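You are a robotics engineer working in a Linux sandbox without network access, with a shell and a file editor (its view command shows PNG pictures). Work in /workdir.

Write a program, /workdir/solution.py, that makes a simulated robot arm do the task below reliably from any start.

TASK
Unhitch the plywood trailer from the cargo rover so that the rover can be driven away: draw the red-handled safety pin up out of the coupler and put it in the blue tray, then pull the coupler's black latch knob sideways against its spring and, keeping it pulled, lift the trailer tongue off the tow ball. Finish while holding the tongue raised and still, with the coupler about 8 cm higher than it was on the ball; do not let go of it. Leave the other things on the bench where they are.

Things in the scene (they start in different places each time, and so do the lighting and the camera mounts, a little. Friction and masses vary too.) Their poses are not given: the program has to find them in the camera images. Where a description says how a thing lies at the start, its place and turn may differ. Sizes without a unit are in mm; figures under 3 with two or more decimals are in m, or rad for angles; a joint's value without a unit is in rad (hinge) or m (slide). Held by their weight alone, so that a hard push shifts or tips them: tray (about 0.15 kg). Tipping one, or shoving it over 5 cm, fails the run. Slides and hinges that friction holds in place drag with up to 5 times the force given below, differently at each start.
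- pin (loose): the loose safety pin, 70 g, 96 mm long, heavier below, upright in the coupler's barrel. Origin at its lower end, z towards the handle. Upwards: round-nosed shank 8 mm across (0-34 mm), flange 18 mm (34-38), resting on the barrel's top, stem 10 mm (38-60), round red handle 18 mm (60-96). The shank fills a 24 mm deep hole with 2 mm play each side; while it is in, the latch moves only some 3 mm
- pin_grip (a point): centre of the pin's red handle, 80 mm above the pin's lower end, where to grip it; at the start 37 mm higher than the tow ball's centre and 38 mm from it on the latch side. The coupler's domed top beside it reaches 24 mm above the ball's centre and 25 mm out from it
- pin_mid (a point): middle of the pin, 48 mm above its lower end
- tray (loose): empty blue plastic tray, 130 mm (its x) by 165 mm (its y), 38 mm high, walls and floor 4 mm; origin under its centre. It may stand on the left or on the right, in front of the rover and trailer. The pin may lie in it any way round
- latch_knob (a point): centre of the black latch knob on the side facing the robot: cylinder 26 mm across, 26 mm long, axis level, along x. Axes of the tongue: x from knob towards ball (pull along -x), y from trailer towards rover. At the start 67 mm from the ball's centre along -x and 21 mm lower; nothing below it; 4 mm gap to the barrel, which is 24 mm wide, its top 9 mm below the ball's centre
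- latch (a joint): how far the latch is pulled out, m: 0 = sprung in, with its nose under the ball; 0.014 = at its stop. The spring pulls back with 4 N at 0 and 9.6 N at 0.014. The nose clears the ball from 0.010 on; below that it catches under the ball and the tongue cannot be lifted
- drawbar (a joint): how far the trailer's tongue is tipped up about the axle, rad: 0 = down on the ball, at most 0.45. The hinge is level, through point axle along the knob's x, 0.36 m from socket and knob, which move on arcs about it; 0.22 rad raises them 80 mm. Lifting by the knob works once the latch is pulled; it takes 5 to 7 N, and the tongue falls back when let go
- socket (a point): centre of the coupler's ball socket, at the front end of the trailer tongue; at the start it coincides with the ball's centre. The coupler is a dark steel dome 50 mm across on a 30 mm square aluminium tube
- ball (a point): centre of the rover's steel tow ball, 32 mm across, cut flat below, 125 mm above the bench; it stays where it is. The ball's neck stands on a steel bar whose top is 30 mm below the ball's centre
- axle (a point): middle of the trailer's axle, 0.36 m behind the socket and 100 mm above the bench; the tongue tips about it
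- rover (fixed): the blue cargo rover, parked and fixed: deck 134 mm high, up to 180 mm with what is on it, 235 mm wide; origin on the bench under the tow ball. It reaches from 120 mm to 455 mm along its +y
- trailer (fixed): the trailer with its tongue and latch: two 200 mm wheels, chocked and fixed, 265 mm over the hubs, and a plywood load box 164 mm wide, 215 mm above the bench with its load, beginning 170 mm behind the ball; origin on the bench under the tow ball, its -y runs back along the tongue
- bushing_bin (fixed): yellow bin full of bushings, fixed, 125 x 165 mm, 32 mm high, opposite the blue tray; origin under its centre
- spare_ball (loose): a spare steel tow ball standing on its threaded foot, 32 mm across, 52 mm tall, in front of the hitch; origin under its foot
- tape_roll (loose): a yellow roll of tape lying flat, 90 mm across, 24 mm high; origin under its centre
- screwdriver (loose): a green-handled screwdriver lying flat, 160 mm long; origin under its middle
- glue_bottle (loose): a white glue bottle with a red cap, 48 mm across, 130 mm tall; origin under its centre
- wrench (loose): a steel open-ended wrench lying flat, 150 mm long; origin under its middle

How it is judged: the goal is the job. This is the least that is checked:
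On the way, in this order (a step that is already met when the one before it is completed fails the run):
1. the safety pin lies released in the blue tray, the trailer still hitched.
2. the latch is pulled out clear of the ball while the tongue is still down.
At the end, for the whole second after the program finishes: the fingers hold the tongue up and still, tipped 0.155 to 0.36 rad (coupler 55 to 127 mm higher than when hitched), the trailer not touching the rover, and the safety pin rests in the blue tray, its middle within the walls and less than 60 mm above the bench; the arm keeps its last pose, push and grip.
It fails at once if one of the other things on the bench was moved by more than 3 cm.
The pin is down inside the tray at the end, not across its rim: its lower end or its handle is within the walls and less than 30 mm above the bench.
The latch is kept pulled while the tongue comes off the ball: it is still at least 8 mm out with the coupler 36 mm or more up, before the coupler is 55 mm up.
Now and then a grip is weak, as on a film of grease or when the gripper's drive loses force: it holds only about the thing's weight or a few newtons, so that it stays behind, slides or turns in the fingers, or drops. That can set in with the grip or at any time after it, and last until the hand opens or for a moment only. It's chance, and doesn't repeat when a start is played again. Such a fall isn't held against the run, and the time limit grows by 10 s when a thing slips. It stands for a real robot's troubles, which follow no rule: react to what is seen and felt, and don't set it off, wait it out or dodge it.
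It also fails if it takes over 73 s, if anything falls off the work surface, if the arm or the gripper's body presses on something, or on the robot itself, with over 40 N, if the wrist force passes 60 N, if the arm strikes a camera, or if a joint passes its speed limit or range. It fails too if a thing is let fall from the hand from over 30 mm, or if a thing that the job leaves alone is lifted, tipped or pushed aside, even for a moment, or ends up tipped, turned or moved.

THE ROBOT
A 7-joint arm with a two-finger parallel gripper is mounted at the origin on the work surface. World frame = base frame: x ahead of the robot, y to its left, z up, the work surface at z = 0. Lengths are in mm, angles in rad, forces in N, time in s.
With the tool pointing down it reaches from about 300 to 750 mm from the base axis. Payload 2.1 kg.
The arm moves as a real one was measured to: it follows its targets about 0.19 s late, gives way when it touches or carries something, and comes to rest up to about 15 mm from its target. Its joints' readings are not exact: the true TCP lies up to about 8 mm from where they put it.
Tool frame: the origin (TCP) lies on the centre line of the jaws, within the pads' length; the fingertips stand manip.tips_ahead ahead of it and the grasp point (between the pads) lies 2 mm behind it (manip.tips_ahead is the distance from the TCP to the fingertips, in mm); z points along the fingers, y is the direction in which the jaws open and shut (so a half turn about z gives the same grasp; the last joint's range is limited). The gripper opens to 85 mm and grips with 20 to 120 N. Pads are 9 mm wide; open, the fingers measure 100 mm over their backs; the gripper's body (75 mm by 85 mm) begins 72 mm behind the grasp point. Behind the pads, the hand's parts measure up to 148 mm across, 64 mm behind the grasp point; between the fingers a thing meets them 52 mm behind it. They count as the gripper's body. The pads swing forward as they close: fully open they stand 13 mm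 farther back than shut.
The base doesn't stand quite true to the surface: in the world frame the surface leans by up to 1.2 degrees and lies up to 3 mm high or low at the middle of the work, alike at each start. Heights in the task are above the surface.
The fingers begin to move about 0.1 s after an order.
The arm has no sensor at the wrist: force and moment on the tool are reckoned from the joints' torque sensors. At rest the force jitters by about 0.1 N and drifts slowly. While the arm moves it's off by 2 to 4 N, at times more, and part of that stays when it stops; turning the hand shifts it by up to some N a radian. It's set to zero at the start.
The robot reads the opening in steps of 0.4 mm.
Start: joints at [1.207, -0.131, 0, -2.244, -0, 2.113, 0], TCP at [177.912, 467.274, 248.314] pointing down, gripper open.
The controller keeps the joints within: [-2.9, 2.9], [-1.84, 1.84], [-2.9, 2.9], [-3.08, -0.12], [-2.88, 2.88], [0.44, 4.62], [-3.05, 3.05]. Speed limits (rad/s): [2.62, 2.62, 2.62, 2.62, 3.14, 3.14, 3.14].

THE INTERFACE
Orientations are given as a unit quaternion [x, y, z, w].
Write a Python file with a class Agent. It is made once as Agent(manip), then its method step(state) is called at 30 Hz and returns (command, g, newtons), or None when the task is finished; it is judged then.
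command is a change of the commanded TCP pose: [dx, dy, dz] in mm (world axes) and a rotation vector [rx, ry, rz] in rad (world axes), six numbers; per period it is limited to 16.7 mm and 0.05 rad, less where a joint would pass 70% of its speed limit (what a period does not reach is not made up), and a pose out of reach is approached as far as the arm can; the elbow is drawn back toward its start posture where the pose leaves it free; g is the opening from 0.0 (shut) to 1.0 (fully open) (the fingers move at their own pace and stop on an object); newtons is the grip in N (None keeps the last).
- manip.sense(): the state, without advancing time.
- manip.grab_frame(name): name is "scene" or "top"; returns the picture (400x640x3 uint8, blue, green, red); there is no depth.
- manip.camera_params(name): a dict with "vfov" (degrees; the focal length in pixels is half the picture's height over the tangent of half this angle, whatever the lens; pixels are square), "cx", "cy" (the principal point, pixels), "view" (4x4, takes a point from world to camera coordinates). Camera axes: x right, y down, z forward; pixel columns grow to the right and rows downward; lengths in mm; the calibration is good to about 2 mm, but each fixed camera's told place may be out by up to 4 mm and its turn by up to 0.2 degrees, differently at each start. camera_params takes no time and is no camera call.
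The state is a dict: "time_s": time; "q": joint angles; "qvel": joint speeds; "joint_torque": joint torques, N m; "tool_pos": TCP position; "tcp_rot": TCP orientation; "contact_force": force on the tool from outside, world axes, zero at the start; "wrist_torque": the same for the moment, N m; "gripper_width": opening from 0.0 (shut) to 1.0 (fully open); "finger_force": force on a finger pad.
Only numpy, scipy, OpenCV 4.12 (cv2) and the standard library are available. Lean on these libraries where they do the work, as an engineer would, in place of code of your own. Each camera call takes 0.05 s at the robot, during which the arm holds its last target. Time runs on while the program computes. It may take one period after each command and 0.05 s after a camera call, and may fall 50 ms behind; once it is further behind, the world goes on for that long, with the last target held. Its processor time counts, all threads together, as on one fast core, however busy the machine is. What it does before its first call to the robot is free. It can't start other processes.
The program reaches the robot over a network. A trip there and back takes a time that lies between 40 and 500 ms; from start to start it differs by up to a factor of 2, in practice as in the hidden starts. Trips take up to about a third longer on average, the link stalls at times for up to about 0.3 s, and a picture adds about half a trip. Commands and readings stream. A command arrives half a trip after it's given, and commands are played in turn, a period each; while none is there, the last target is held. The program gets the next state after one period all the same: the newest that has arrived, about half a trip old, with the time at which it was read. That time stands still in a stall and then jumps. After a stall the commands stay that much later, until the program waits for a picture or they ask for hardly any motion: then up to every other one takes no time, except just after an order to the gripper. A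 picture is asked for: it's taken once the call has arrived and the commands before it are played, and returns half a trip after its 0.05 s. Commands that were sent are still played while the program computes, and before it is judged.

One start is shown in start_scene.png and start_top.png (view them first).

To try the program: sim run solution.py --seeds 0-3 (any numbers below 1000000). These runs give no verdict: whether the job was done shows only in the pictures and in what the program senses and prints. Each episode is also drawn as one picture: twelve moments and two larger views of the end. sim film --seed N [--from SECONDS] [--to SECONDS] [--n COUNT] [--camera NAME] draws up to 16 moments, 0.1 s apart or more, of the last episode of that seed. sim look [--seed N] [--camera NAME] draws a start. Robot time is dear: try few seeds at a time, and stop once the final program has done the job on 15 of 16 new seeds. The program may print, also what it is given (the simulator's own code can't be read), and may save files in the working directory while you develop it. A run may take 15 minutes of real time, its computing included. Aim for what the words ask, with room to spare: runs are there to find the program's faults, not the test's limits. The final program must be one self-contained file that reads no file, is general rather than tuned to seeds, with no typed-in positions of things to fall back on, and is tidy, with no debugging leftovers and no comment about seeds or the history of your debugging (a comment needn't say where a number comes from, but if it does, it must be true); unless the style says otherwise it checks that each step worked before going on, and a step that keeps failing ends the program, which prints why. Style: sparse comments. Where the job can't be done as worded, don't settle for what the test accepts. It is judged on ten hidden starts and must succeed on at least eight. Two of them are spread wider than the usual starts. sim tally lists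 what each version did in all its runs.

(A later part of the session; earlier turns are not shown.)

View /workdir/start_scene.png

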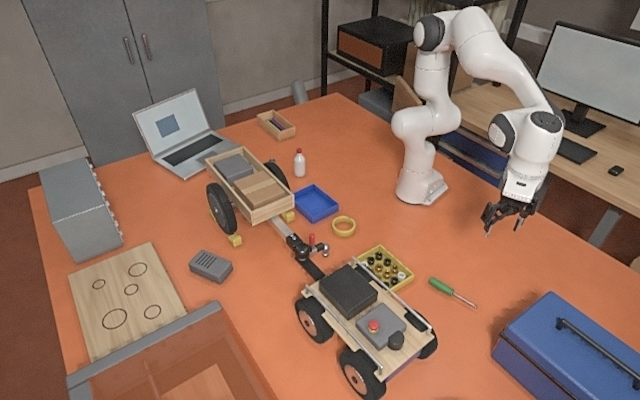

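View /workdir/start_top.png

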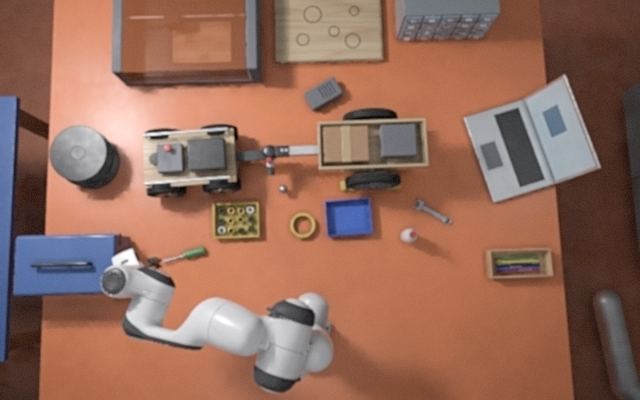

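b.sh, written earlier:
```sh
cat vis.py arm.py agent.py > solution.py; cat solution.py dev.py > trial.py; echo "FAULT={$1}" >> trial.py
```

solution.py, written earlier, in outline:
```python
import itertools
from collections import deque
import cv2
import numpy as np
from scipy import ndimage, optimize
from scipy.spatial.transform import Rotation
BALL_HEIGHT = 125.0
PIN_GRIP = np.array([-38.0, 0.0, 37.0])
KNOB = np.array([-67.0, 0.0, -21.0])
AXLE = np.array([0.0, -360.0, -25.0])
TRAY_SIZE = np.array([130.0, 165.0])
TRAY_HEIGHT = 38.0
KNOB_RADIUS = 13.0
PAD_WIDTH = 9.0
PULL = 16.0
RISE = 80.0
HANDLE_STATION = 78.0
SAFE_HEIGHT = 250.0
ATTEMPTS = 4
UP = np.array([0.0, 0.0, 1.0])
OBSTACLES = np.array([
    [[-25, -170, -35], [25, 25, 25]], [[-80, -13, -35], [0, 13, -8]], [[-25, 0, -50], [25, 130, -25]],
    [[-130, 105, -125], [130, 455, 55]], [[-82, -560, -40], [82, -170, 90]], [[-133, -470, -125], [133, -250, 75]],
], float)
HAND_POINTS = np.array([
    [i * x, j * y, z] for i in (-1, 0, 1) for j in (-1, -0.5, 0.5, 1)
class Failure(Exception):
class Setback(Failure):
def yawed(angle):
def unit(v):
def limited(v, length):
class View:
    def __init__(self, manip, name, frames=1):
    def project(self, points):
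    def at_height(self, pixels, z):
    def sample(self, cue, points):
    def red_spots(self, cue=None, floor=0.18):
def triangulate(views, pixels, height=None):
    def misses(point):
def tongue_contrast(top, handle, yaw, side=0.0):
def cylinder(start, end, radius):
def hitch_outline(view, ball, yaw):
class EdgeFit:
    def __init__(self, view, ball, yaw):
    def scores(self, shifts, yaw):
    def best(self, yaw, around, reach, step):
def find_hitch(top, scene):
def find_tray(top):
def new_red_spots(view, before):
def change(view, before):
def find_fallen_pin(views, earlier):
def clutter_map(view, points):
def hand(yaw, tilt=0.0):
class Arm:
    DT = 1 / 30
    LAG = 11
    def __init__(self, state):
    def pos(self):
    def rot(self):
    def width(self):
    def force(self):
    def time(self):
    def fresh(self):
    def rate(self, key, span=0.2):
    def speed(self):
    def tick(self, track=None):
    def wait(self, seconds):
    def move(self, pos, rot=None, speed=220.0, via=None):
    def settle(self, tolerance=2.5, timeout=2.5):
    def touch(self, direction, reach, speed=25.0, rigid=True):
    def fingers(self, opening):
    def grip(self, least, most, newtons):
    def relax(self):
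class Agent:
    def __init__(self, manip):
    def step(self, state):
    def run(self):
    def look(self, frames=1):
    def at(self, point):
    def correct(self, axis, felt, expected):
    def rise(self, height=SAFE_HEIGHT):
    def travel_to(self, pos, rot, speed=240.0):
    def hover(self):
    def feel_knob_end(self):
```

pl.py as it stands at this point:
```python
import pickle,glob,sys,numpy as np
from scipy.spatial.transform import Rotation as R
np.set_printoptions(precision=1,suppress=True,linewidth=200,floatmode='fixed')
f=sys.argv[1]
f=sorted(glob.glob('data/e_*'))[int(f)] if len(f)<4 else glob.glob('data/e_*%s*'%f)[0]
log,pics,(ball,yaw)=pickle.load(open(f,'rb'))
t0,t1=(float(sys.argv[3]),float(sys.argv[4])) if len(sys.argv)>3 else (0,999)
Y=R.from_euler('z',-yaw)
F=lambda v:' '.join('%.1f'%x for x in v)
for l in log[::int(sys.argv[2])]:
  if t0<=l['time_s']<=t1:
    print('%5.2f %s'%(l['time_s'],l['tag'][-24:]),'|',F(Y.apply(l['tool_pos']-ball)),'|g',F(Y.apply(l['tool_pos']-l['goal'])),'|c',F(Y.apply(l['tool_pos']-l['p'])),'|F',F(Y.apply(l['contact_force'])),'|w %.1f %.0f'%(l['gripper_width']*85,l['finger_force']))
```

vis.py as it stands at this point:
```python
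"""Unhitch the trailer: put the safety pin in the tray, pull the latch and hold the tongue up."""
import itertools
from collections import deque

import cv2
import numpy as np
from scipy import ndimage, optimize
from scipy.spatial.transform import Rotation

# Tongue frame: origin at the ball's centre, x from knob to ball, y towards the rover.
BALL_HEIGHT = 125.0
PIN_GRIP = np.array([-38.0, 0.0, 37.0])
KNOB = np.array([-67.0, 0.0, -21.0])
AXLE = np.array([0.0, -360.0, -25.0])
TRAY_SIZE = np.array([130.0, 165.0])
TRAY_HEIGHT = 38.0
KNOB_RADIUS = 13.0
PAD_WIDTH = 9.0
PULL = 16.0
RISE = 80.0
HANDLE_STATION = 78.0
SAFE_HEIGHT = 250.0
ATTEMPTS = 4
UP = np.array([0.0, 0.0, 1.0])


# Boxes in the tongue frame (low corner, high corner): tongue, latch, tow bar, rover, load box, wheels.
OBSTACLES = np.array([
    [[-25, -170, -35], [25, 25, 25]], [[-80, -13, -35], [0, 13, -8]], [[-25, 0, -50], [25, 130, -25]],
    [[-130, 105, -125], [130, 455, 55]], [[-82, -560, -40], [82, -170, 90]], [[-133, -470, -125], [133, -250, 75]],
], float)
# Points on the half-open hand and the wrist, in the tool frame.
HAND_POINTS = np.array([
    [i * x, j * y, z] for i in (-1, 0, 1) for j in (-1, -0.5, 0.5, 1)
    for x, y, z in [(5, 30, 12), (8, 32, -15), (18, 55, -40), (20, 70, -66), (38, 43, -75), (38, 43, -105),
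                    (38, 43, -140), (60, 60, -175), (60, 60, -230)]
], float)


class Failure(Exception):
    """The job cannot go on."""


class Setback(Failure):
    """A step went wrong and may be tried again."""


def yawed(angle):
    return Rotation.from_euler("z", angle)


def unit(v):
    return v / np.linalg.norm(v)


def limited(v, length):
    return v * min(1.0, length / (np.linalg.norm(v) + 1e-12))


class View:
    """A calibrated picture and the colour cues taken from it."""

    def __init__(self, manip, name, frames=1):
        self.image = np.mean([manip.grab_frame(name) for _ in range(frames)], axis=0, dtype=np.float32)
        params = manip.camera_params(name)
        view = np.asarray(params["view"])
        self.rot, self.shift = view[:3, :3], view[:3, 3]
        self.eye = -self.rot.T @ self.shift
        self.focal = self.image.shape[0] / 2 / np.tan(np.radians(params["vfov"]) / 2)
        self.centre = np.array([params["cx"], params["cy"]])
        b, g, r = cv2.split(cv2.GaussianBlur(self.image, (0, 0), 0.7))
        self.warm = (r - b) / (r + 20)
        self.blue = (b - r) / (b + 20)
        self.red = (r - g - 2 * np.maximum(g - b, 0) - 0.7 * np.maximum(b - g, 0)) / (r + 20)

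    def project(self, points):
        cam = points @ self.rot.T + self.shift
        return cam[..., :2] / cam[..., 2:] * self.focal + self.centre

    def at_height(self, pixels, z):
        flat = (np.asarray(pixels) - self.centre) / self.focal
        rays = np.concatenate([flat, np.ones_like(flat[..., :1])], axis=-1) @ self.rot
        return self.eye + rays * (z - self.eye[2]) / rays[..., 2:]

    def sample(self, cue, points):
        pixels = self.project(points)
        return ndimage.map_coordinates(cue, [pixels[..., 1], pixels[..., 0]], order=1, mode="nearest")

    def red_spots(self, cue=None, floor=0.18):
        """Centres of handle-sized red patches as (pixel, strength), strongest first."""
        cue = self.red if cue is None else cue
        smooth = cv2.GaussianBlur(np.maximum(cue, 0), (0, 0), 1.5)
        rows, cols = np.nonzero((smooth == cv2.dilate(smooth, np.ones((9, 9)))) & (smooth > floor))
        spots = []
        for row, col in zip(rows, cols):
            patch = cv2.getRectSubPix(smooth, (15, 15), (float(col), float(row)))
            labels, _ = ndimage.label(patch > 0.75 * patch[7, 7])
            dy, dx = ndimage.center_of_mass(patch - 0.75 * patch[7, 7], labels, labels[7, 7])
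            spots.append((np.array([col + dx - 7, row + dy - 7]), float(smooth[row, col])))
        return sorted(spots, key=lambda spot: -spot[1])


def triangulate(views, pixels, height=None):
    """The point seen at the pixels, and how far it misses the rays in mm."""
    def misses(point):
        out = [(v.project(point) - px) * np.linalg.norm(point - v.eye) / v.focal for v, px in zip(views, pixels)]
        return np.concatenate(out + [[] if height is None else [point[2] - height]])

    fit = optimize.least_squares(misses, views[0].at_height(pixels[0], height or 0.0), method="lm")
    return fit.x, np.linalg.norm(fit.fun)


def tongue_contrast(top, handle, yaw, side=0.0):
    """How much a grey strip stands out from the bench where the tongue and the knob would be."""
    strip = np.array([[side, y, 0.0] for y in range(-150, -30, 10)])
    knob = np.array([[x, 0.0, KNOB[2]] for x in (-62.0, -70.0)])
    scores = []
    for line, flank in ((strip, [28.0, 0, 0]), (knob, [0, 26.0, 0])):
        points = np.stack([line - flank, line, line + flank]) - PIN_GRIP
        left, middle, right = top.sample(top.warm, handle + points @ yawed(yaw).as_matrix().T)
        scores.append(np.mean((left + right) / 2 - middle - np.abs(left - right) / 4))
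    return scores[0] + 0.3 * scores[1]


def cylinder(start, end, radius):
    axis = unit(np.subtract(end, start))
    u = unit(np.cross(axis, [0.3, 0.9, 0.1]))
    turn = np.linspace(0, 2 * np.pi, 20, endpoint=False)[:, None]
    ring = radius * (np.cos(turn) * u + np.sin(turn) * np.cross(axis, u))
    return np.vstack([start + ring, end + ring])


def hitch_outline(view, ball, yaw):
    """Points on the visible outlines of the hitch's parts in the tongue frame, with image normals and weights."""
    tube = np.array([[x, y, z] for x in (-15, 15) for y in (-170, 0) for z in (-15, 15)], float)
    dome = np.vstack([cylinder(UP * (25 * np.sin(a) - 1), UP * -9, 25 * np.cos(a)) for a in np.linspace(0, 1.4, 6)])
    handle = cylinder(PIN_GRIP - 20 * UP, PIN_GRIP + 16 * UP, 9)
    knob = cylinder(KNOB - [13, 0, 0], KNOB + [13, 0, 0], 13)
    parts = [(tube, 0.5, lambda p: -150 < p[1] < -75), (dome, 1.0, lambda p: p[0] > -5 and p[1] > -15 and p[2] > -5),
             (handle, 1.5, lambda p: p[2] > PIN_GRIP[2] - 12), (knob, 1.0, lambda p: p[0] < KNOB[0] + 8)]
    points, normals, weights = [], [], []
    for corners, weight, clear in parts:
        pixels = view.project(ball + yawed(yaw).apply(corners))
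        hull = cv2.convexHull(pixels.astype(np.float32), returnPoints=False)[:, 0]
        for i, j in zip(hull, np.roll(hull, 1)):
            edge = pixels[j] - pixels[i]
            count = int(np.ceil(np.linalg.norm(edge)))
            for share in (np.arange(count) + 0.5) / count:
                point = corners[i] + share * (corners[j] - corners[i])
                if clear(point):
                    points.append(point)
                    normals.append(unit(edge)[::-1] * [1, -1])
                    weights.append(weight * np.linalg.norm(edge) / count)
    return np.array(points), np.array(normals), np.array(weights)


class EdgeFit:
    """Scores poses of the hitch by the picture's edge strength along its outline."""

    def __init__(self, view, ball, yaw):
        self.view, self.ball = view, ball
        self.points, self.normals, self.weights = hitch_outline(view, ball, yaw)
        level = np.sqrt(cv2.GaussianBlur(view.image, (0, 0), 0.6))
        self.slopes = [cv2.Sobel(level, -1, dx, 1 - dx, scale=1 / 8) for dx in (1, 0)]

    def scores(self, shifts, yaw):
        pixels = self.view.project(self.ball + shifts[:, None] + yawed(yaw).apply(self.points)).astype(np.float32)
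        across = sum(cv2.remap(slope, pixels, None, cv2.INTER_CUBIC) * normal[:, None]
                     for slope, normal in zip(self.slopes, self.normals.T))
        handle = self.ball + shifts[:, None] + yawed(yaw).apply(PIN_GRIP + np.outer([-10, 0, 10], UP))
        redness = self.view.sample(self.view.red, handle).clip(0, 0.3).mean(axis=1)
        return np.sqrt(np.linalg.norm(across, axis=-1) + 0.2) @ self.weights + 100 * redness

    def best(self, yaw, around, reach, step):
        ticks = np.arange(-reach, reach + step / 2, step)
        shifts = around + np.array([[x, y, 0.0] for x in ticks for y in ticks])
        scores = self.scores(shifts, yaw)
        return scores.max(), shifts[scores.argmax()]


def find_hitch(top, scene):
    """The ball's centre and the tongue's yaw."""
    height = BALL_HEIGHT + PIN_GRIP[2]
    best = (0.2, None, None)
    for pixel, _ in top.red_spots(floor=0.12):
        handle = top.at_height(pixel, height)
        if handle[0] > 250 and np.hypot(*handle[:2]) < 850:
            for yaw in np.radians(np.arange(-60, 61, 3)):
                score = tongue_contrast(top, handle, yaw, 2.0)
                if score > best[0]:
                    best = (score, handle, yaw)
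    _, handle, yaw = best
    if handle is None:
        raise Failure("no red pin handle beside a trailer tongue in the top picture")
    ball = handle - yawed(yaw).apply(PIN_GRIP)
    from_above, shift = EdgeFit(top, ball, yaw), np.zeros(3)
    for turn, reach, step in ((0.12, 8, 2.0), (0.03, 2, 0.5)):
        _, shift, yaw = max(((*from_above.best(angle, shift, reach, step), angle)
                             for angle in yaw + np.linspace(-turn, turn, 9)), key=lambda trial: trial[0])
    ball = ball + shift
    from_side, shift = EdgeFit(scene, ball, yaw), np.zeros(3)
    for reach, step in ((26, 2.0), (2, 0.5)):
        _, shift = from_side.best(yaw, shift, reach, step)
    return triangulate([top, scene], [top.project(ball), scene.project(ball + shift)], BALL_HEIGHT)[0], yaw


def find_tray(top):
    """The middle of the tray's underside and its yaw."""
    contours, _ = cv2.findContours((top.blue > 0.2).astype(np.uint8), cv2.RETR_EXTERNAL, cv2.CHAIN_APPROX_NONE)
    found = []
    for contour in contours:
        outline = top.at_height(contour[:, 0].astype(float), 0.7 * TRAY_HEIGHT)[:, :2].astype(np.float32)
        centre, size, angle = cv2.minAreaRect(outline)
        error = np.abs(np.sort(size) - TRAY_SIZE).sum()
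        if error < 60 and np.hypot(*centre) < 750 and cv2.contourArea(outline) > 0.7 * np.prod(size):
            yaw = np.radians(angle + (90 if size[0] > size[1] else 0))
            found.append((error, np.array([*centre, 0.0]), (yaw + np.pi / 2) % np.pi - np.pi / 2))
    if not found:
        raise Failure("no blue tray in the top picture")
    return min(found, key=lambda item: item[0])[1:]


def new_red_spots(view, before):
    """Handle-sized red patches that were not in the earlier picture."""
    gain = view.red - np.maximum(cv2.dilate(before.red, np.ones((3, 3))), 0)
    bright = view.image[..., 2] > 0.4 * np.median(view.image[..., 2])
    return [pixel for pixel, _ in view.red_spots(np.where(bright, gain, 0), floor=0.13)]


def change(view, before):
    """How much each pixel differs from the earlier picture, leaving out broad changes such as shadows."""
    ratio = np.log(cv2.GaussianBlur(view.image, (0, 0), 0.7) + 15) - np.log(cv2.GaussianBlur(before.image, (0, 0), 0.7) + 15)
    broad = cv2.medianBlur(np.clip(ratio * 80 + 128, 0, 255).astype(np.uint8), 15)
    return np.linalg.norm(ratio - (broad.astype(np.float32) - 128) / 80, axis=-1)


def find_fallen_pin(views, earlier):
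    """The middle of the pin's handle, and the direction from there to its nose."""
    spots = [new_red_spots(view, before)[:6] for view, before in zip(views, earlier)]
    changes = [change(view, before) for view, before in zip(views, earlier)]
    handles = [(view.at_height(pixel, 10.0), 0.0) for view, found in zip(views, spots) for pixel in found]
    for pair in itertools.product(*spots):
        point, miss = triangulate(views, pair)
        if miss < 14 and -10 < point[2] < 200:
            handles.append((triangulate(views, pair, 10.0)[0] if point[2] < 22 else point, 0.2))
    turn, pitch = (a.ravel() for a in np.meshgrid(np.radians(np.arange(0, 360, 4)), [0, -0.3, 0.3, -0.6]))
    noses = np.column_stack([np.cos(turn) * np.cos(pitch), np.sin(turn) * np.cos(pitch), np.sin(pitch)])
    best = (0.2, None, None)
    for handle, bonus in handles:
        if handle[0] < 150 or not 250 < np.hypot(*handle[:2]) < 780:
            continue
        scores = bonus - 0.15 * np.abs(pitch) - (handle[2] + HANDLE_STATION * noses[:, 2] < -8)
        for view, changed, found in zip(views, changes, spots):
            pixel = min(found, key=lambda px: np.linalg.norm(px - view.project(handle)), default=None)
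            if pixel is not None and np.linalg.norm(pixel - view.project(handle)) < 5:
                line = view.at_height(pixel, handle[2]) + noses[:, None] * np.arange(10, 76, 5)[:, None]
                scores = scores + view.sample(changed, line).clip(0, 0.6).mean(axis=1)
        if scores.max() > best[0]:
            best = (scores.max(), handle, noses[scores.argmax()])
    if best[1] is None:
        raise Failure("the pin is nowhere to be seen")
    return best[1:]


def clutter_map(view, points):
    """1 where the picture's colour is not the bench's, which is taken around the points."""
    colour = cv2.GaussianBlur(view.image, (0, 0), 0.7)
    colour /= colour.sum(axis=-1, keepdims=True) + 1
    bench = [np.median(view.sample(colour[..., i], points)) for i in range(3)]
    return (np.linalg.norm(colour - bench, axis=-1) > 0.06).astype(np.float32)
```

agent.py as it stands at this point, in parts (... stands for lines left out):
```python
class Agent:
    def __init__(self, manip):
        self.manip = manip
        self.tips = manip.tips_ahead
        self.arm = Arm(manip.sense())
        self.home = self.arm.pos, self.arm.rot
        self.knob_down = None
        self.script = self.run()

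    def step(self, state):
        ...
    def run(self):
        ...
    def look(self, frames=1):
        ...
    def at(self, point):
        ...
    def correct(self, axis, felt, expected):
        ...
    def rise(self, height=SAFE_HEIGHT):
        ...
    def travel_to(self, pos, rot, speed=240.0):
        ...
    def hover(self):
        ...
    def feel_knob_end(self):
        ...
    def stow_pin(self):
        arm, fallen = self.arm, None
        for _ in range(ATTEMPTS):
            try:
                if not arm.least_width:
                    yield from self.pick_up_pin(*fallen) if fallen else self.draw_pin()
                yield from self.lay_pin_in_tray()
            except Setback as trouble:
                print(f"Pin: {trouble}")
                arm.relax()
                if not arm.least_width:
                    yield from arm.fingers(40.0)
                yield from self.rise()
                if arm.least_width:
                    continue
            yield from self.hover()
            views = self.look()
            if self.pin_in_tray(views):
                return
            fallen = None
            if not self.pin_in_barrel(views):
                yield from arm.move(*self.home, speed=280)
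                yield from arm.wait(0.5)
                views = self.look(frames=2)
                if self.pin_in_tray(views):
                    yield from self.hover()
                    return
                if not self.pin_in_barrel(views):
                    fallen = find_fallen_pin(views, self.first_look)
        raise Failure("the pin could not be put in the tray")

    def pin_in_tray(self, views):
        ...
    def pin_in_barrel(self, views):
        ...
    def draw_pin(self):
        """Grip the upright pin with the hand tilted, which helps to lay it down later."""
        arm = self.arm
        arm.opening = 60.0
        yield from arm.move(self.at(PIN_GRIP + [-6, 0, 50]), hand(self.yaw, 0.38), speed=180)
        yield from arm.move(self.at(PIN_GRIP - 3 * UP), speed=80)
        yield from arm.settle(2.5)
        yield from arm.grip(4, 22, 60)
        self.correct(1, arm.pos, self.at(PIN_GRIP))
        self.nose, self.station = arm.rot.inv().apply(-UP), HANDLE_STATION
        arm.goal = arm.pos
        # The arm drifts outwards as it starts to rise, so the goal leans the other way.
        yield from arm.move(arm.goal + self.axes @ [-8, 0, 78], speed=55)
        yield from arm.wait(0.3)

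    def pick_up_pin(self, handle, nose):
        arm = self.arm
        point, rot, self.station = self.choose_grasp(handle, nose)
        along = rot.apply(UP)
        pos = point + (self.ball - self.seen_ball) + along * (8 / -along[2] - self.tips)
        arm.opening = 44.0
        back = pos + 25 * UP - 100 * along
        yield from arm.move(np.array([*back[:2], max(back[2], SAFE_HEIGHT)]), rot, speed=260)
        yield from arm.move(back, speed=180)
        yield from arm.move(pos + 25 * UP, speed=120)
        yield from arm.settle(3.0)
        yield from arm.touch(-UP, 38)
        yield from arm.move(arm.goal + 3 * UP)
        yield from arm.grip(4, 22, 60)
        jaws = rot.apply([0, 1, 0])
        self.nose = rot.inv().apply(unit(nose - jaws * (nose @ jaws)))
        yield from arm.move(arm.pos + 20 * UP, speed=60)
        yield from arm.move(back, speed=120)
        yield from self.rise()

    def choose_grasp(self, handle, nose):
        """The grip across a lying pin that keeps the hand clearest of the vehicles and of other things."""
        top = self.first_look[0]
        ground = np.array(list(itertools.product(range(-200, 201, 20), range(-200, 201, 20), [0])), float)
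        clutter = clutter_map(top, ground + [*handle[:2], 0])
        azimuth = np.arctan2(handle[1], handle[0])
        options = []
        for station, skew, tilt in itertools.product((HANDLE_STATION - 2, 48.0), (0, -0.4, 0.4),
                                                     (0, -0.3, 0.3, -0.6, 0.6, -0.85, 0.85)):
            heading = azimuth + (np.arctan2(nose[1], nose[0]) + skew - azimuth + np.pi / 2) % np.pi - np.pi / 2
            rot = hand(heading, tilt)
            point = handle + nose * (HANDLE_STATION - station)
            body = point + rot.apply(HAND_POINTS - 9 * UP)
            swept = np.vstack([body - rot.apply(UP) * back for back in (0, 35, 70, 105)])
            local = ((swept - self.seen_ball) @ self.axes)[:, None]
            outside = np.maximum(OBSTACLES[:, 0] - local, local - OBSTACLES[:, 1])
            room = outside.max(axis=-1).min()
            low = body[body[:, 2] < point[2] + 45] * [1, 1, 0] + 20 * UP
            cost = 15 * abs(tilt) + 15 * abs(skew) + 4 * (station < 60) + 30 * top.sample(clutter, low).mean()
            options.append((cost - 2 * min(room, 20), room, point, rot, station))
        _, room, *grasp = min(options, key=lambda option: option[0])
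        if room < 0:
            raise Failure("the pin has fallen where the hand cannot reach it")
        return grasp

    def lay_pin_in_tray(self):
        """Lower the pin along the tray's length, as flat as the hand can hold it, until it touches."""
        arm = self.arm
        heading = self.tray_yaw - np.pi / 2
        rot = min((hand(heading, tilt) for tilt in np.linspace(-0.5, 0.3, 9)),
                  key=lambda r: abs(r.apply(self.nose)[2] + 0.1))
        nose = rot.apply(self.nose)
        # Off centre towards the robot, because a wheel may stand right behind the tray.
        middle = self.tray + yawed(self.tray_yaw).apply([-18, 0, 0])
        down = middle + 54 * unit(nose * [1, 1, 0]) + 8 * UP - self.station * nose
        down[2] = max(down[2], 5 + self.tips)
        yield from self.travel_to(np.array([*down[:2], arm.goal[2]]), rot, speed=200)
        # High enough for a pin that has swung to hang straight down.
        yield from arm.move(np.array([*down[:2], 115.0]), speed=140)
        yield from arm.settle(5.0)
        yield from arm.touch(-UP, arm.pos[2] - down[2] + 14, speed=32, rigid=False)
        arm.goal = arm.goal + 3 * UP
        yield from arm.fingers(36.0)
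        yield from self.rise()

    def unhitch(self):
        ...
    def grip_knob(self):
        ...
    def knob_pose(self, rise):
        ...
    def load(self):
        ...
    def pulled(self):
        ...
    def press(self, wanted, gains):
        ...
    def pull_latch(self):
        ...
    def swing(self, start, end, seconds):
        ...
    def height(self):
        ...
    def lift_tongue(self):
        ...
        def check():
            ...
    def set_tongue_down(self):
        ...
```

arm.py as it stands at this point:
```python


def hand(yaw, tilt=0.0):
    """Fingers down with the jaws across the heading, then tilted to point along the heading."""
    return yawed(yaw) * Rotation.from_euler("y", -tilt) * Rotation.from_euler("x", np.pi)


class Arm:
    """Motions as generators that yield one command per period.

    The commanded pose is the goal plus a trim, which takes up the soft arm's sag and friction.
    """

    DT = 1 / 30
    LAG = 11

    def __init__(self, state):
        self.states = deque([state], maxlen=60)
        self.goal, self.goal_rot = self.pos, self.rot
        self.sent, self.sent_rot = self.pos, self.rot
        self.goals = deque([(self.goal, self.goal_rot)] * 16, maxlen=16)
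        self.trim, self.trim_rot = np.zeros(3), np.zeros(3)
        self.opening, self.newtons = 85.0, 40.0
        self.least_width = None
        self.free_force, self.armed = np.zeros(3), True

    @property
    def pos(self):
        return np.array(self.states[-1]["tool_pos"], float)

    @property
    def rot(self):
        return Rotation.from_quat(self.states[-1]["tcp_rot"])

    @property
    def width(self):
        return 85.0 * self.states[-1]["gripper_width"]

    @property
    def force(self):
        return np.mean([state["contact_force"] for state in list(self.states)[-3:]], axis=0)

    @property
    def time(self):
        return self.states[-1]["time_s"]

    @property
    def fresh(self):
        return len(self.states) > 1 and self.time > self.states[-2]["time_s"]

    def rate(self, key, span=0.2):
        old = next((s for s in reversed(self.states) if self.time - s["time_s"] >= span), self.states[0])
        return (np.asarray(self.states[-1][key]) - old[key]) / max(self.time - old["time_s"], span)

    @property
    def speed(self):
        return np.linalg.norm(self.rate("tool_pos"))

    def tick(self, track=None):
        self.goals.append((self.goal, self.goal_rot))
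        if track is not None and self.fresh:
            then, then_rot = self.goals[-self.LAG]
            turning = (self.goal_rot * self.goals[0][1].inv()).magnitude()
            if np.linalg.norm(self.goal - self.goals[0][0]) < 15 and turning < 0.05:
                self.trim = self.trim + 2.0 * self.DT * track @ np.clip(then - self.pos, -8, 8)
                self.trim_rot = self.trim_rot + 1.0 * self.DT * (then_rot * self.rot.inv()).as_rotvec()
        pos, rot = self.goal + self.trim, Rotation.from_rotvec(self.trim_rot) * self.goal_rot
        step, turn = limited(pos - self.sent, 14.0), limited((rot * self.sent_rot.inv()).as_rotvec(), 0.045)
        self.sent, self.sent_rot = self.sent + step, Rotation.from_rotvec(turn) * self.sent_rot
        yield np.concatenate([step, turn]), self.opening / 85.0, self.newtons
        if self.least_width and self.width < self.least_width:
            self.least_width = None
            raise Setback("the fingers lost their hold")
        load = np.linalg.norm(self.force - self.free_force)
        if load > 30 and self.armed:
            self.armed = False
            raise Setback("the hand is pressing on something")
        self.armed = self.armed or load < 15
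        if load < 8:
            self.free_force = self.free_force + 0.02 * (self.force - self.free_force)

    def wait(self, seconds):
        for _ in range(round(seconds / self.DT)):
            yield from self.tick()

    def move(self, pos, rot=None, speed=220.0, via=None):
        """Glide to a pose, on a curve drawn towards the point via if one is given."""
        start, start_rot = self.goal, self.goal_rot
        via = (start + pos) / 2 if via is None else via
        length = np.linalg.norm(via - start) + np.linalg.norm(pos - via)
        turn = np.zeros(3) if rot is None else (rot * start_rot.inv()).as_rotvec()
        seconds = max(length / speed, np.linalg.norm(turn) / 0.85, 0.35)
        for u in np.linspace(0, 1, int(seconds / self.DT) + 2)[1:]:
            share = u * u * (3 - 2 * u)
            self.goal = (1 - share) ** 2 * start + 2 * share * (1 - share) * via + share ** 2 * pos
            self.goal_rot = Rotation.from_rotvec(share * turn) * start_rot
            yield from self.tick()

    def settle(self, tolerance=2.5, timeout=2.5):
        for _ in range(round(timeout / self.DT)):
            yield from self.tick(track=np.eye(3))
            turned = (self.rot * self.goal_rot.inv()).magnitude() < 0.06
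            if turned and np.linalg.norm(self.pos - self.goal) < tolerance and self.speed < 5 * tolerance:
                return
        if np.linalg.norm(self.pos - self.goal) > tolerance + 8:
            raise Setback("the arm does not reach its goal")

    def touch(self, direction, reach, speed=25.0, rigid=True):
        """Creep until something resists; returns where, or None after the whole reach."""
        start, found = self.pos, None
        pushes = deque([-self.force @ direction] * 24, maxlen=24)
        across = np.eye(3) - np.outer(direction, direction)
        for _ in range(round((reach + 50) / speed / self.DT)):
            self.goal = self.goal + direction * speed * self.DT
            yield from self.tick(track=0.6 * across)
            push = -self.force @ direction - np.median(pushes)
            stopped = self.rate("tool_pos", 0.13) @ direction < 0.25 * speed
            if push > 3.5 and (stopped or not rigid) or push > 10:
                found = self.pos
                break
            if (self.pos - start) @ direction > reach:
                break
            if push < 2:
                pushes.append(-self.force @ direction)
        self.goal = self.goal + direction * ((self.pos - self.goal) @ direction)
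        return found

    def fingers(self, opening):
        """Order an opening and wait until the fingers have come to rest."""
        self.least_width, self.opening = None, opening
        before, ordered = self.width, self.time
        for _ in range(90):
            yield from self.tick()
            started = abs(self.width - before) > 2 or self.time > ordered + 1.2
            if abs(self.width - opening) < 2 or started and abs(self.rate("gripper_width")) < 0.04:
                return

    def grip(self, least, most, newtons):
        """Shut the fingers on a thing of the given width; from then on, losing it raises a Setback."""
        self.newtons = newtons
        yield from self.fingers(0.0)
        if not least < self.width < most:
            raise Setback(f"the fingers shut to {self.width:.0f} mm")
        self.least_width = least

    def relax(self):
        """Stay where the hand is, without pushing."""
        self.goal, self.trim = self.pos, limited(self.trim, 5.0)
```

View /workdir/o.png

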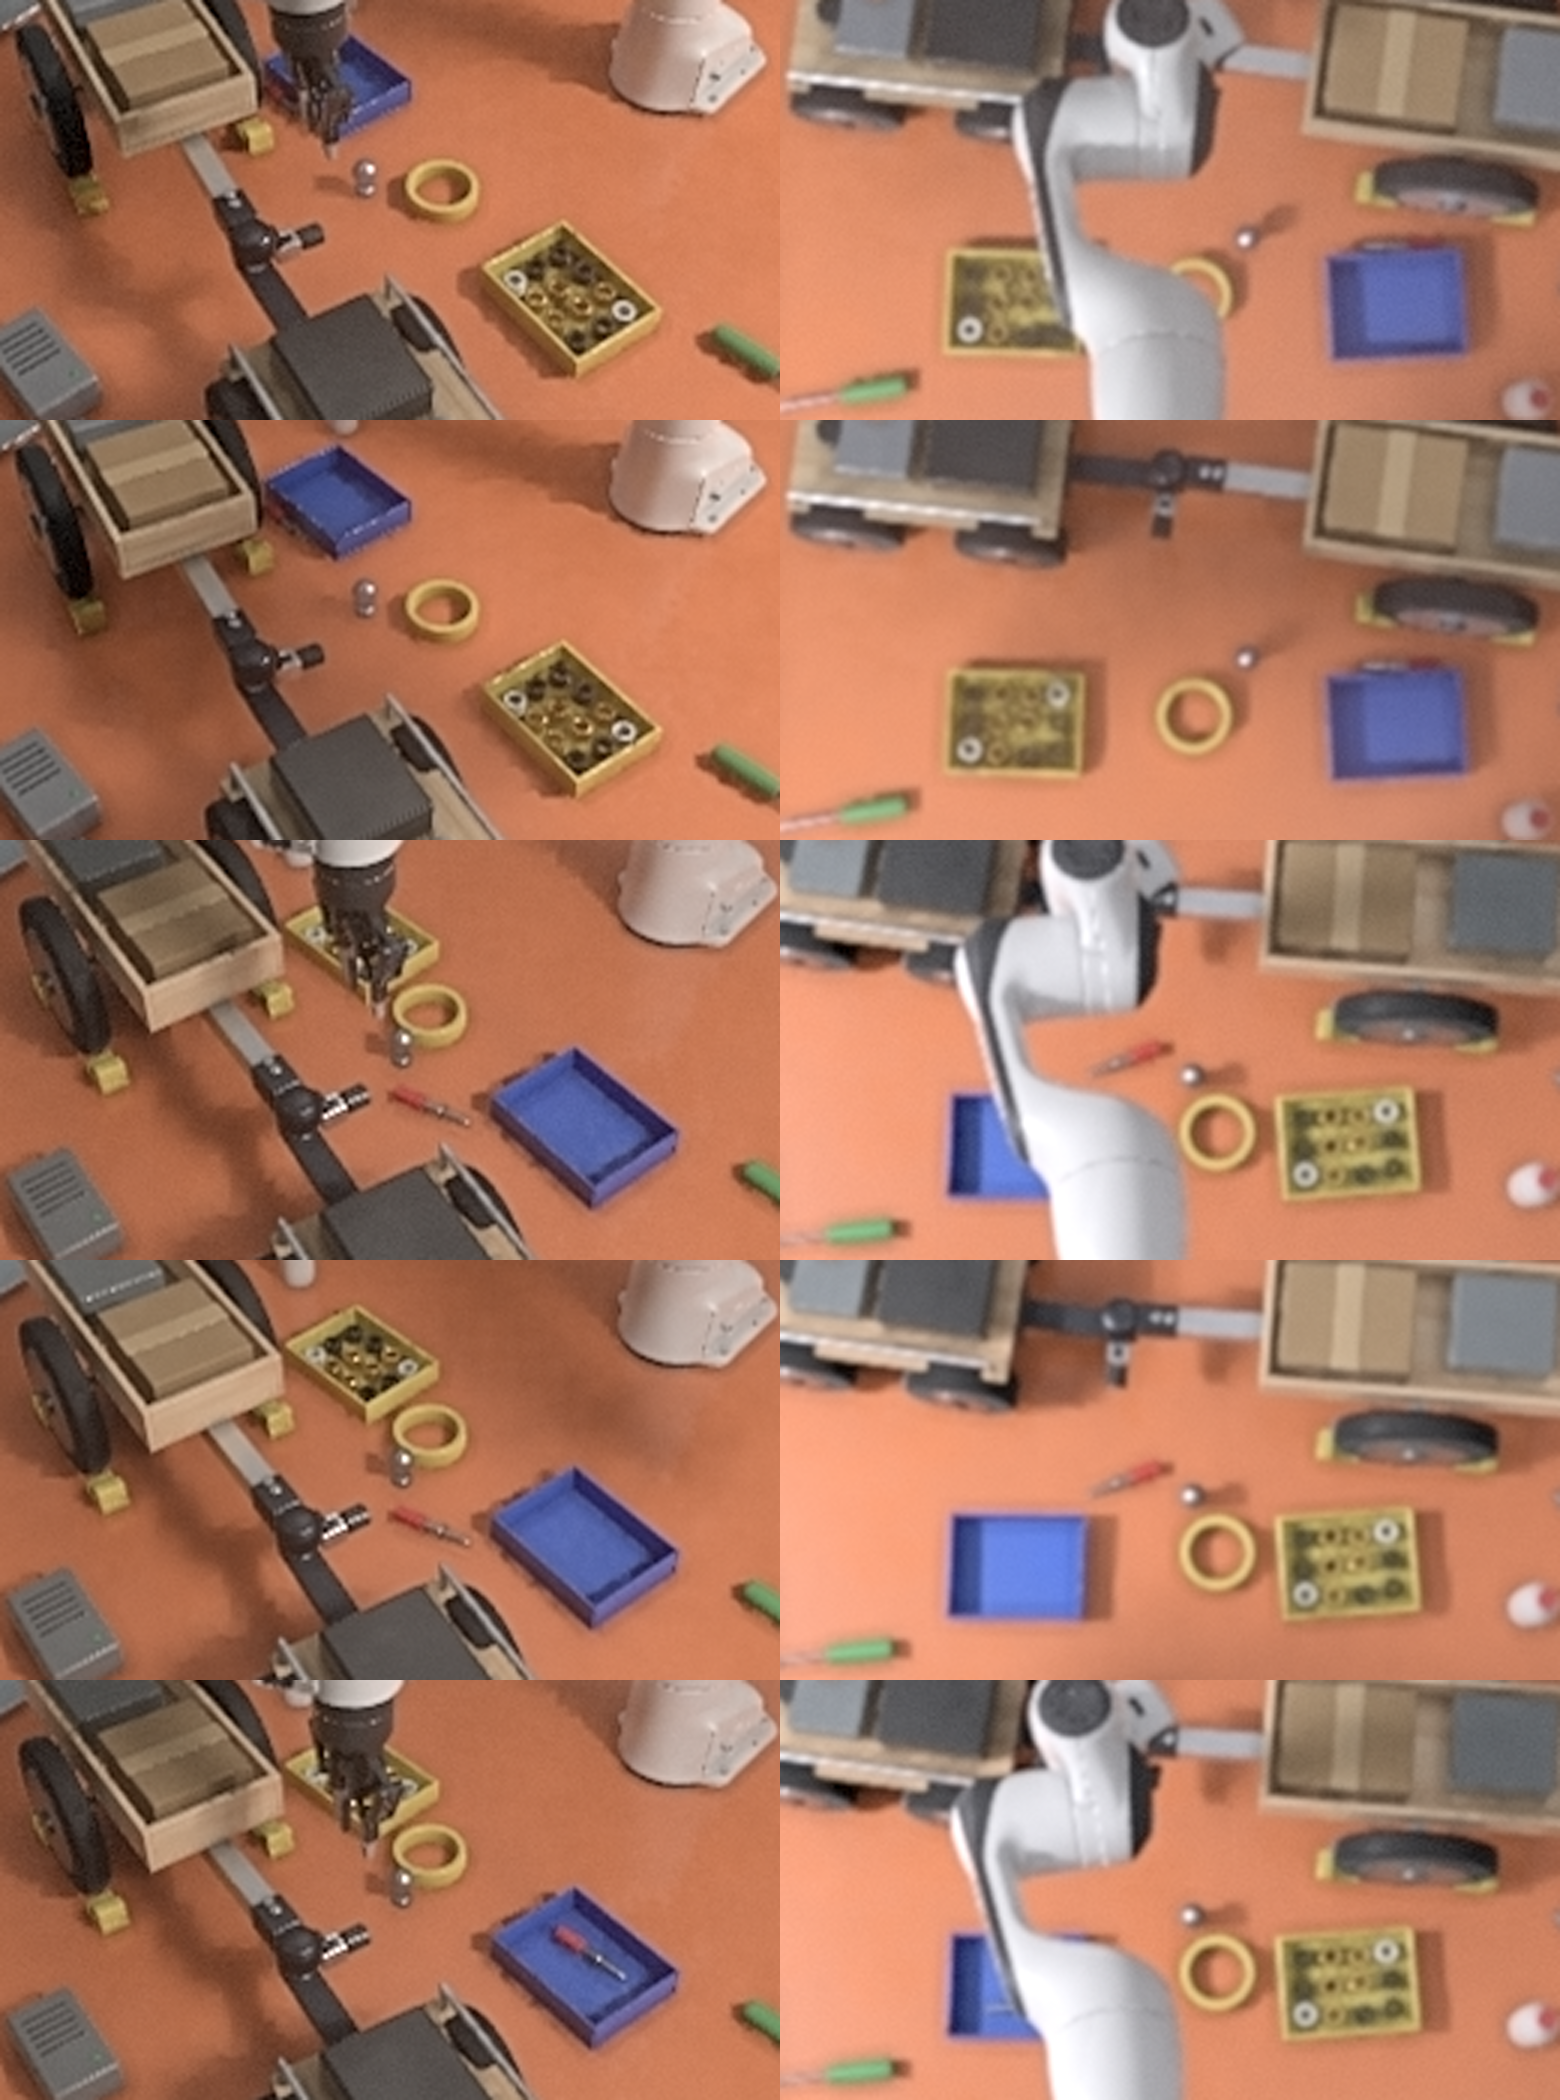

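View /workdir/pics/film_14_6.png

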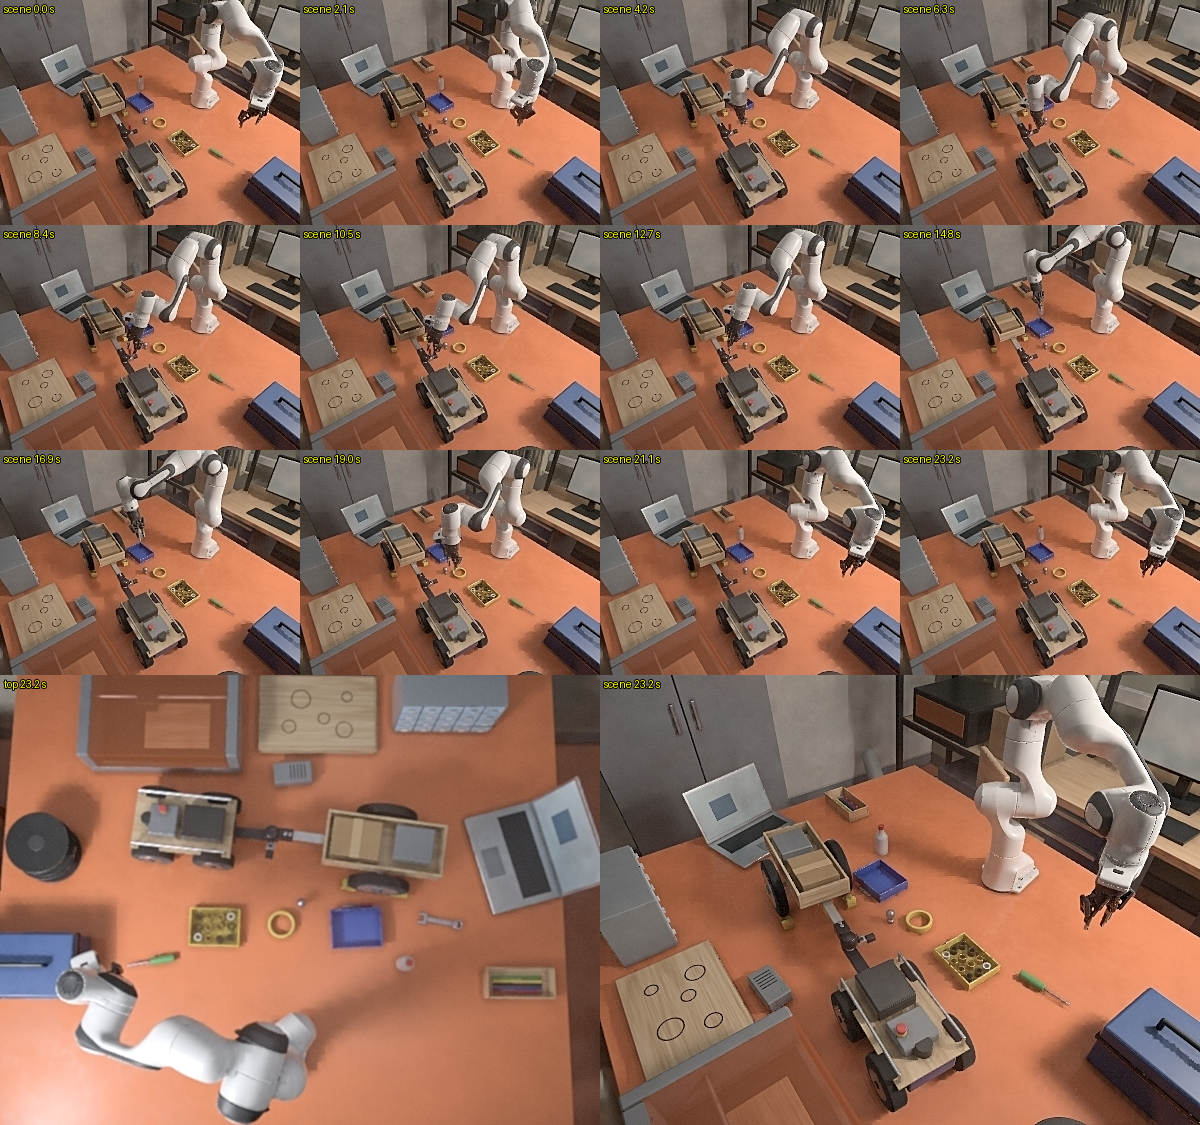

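```bash
cd /workdir; cat > fv.py <<'E'
import pickle,glob,sys,time
from solution import *
np.set_printoptions(precision=2,suppress=True)
class M:
    def __init__(s,d):s.d=d
    def grab_frame(s,n):return s.d[n][0]
    def camera_params(s,n):return s.d[n][1]
def views(p):return [View(M(p),n) for n in('top','scene')]
if __name__=='__main__':
  rows=[]
  for a in sys.argv[1:]:
    f,k=a.split(':');log,pics,_=pickle.load(open(glob.glob('data/e_*%s*'%f)[0],'rb'))
    A,B=views(pics[0][1]),views(pics[int(k)][1]);r=[]
    for v,b in zip(B,A):
        print(new_red_spots(v,b))
        u=v.project(np.array([480,20,50.])).astype(int);c=lambda im:cv2.resize(im[max(u[1]-70,0):u[1]+70,u[0]-130:u[0]+130],(780,420),interpolation=cv2.INTER_CUBIC)
        ch=change(v,b);r.append(c((np.dstack([ch,ch,np.maximum(v.red-np.maximum(b.red,0),0)*3]).clip(0,1)*255).astype(np.uint8)))
    rows.append(np.hstack(r));t=time.process_time()
    try:print(find_fallen_pin(B,A),time.process_time()-t)
    except Failure as e:print(e)
  cv2.imwrite('o.png',np.vstack(rows))
E
python3 fv.py 584928:2 631930:2
```

View /workdir/o.png

```text
[]
[]
the pin is nowhere to be seen
[array([295.44, 191.33])]
[array([322.23, 244.63])]
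(array([487.61,  56.91,   9.39]), array([-0.31,  0.95,  0.  ])) 0.10218553699999999
```

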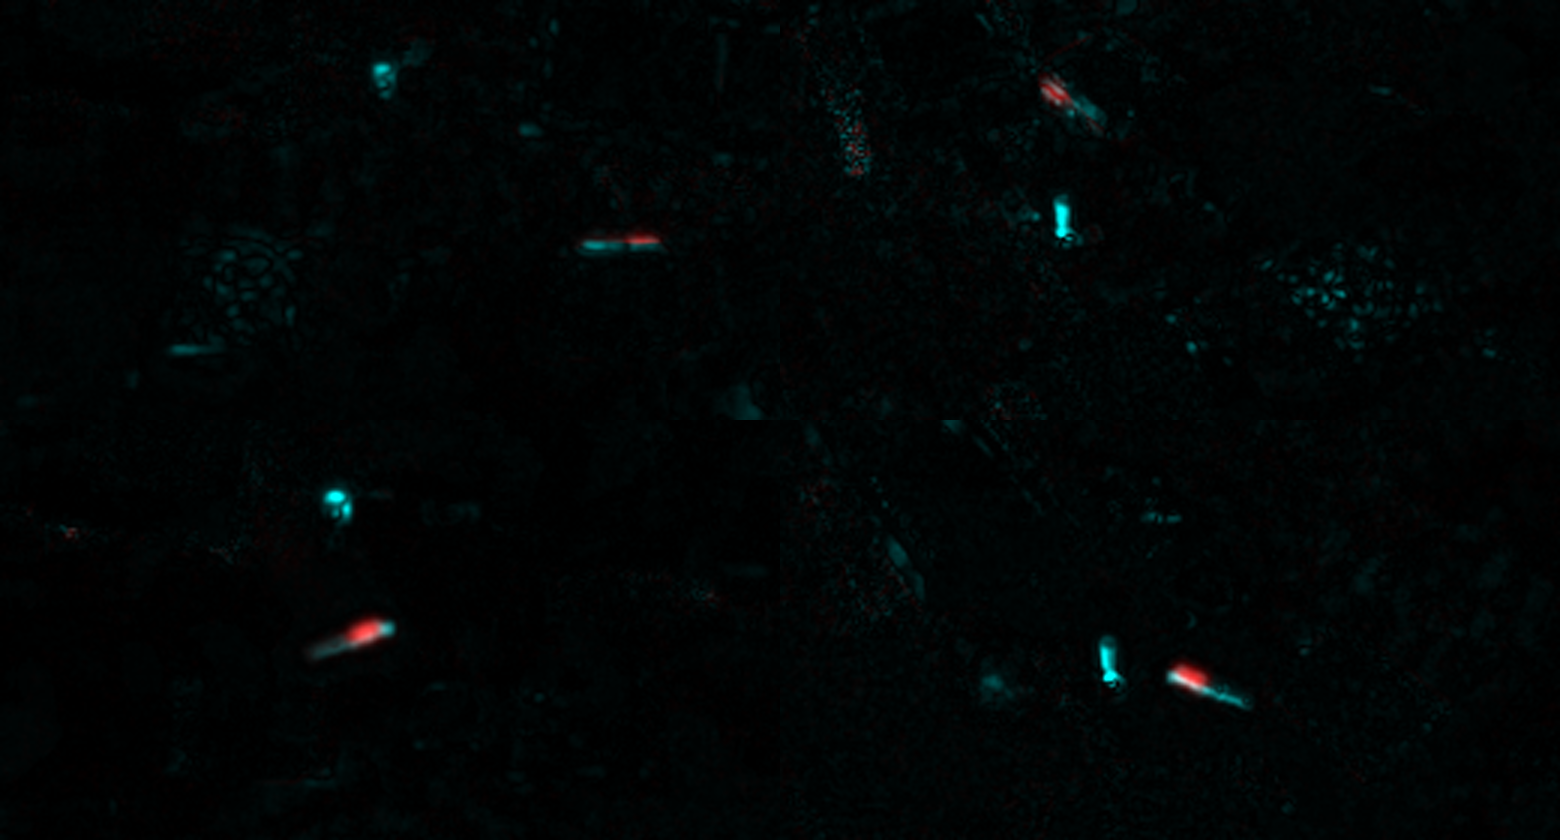

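```bash
cd /workdir; python3 - <<'E'
s=open('vis.py').read()
s=s.replace('''def new_red_spots(view, before):
    """Handle-sized red patches that were not in the earlier picture."""
    gain = view.red - np.maximum(cv2.dilate(before.red, np.ones((3, 3))), 0)
    bright = view.image[..., 2] > 0.4 * np.median(view.image[..., 2])
    return [pixel for pixel, _ in view.red_spots(np.where(bright, gain, 0), floor=0.13)]
''','''def new_red_spots(view, before, floor):
    """Handle-sized red patches that were not in the earlier picture."""
    gain = view.red - np.maximum(before.red, 0)
    bright = view.image[..., 2] > 0.3 * np.median(view.image[..., 2])
    return view.red_spots(np.where(bright, gain, 0), floor)
''')
s=s.replace("    spots = [new_red_spots(view, before)[:6] for view, before in zip(views, earlier)]\n","""    spots = [[px for px in new_red_spots(view, before, 0.06) if in_reach(view.at_height(px, 10.0), 100)][:5]
             for view, before in zip(views, earlier)]
""")
s=s.replace("        if handle[0] < 150 or not 250 < np.hypot(*handle[:2]) < 780:","        if not in_reach(handle):")
s=s.replace("if handle[0] > 250 and np.hypot(*handle[:2]) < 850:","if in_reach(handle, 50):")
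s=s.replace("class View:",'''def in_reach(point, spare=0.0):
    """Whether a point lies in the working area in front of the robot."""
    return 260 - spare < np.hypot(*point[:2]) < 780 + spare and abs(point[1]) < 1.5 * point[0]


class View:''')
s=s.replace('''    def red_spots(self, cue=None, floor=0.18):
        """Centres of handle-sized red patches as (pixel, strength), strongest first."""
        cue = self.red if cue is None else cue
''','''    def red_spots(self, cue, floor):
        """Centres of handle-sized patches in a redness cue, strongest first."""
''').replace("for row, col in zip(rows, cols):","for row, col in sorted(zip(rows, cols), key=lambda at: -smooth[at])[:80]:")
s=s.replace("spots.append((np.array([col + dx - 7, row + dy - 7]), float(smooth[row, col])))","spots.append(np.array([col + dx - 7, row + dy - 7]))").replace("return sorted(spots, key=lambda spot: -spot[1])","return spots")
s=s.replace("[:80]:",":")
s=s.replace("for pixel, _ in top.red_spots(floor=0.12):","for pixel in top.red_spots(top.red, 0.12):")
s=s.replace("def tongue_contrast(top, handle, yaw, side=0.0):","def tongue_contrast(top, handle, yaw):").replace("[[side, y, 0.0]","[[2.0, y, 0.0]").replace("handle, yaw, 2.0)","handle, yaw)")
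s=s.replace("def red_spots(self, cue, floor):","def spots(self, cue, floor):").replace(".red_spots(",".spots(")
s=s.replace('''def clutter_map(view, points):
    """1 where the picture's colour is not the bench's, which is taken around the points."""
''','''def clutter_map(view, place):
    """1 where the picture's colour is not that of the bench around the place."""
    points = np.array(list(itertools.product(range(-240, 241, 20), range(-240, 241, 20), [0]))) + place * [1, 1, 0]
''')
open('vis.py','w').write(s)
s=open('agent.py').read()
s=s.replace("new_red_spots(view, before):","new_red_spots(view, before, 0.14):")
s=s.replace('''        ground = np.array(list(itertools.product(range(-200, 201, 20), range(-200, 201, 20), [0])), float)
        clutter = clutter_map(top, ground + [*handle[:2], 0])
''','''        clutter = clutter_map(top, handle)
''')
s=s.replace('''                views = self.look(frames=2)
''','''                views = self.look(frames=2)
                self.tray, self.tray_yaw = find_tray(views[0])
''')
s=s.replace('''    def pick_up_pin(self, handle, nose):
        arm = self.arm
''','''    def part_tray_from_pin(self, handle, nose):
        """If the pin has rolled against the tray, draw the tray a little way off to make room for a finger."""
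        arm, turn = self.arm, yawed(self.tray_yaw)
        places = turn.inv().apply([handle, handle + 35 * nose] - self.tray)[:, :2]
        gaps = np.abs(places) - TRAY_SIZE / 2
        side = gaps[0].argmax()
        if self.tray_drawn or handle[2] > 25 or not 0 < gaps.max(axis=1).max() < 28:
            return
        away, along = turn.apply(-np.sign(places[0, side]) * np.eye(3)[side]), turn.apply(np.eye(3)[1 - side])
        wall = self.tray + away * TRAY_SIZE[side] / 2
        path = np.array([wall + away * out + along * aside * TRAY_SIZE[1 - side]
                         for out in (20, 30, 40) for aside in np.linspace(-0.5, 0.5, 15)])
        if self.first_look[0].sample(clutter_map(self.first_look[0], wall), path).mean() > 0.05:
            return
        self.tray_drawn, arm.opening = True, 0.0
        inside = wall - 28 * away + (self.tips + 20) * UP + (self.ball - self.seen_ball)
        yield from self.travel_to(np.array([*inside[:2], SAFE_HEIGHT]), hand(self.tray_yaw), speed=280)
        yield from arm.move(inside, speed=150)
        yield from arm.settle(4.0)
        yield from arm.move(inside + 44 * away, speed=50)
        yield from arm.settle(4.0)
        self.tray = self.tray + 26 * away
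        yield from arm.move(arm.goal - 10 * away + 15 * UP)
        yield from self.rise()

    def pick_up_pin(self, handle, nose):
        arm = self.arm
        yield from self.part_tray_from_pin(handle, nose)
''')
s=s.replace("        self.knob_down = None\n","        self.knob_down, self.tray_drawn = None, False\n")
s=s.replace("arm.grip(4, 22, 60)","arm.grip(1.5, 22, 60)").replace("yield from arm.move(arm.goal + 3 * UP)\n        yield from arm.grip","yield from arm.move(arm.goal + 5 * UP)\n        yield from arm.grip")
s=s.replace("arm.opening = 44.0","arm.opening = 40.0")
s=s.replace("rot, speed=200)","rot, speed=170)")
open('agent.py','w').write(s)
s=open('arm.py').read()
s=s.replace('''        self.least_width = least
''','''        if max(state["finger_force"] for state in list(self.states)[-3:]) < 0.5 * newtons:
            raise Setback("the grip is weak")
        self.least_width = least
''')
open('arm.py','w').write(s)
E
sh b.sh "'lay_pin':28"; python3 fv.py 584928:2 631930:2; sim run trial.py --seeds 6;  sh b.sh "'draw_pin/wait':3"; sim run trial.py --seeds 10-11
```

```text
seed 6: ran (56.67 s, 0.23 s of it while the program computed)
  peaks (forces smoothed over 0.04 s; joint_speed as a share of its limit): {'wrist_N': 25.02, 'joint_speed': 0.62}
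  printed:
    [14.2] INJECT lay_pin 28 [-70. -42. 113.]
    [15.1] Pin: the fingers lost their hold
    [20.7] fallen [ 465. -204.   10.] [-171. -252. -114.] [0.77 0.64 0.  ] grasp z [ 0.54  0.17 -0.83] jaw [ 0.29 -0.96  0.  ] 76.0
    [55.3] data/e_1799228065373.pkl ball [665.6  28.  124. ] dx [-2.7  0.3  0. ] yaw -6.9 tray [ 375. -256.    0.] dz 6.2 end [-85.7  -8.9  62.3] w 22.3
    [55.3] qv [0.58 0.37 0.62 0.3  0.38 0.45 0.52] at stow_pin/lay_pin_in_tray/travel_to/move q5 -1.08 0.39 q4 -3.01
seed 6 drawn, picture: /workdir/pics/film_17_6.png
1 run
seed 10: ran (43.7 s, 0.23 s of it while the program computed)
  peaks (forces smoothed over 0.04 s; joint_speed as a share of its limit): {'wrist_N': 18.61, 'joint_speed': 0.6}
  printed:
    [13.3] INJECT draw_pin/wait 3 [-36.  -0.  98.]
    [14.2] Pin: the fingers lost their hold
    [42.2] data/e_1799228144490.pkl ball [625.5 -14.9 124. ] dx [-1.4 -3.1  0. ] yaw 2.6 tray [404. 215.   0.] dz 5.7 end [-84.7  -9.   63.2] w 22.3
    [42.2] qv [0.22 0.33 0.13 0.33 0.28 0.6  0.37] at stow_pin/draw_pin/move q5 -0.12 1.18 q4 -2.67
seed 11: ran (44.07 s, 0.17 s of it while the program computed)
  peaks (forces smoothed over 0.04 s; joint_speed as a share of its limit): {'wrist_N': 17.86, 'joint_speed': 0.56}
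  printed:
    [13.0] INJECT draw_pin/wait 3 [-36.   0. 107.]
    [13.8] Pin: the fingers lost their hold
    [42.6] data/e_1799228143699.pkl ball [610.7  72.3 124.2] dx [3.7 1.1 0. ] yaw -9.4 tray [379. 242.   0.] dz 4.3 end [-85.8  -9.4  62.7] w 22.6
    [42.6] qv [0.22 0.35 0.12 0.31 0.33 0.55 0.35] at stow_pin/draw_pin/move q5 -0.36 1.25 q4 -2.73
seed 10 drawn, picture: /workdir/pics/film_19_10.png
seed 11 drawn, picture: /workdir/pics/film_19_11.png
2 run
Traceback (most recent call last):
  File "/workdir/fv.py", line 15, in <module>
    print(new_red_spots(v,b))
          ~~~~~~~~~~~~~^^^^^
TypeError: new_red_spots() missing 1 required positional argument: 'floor'
```

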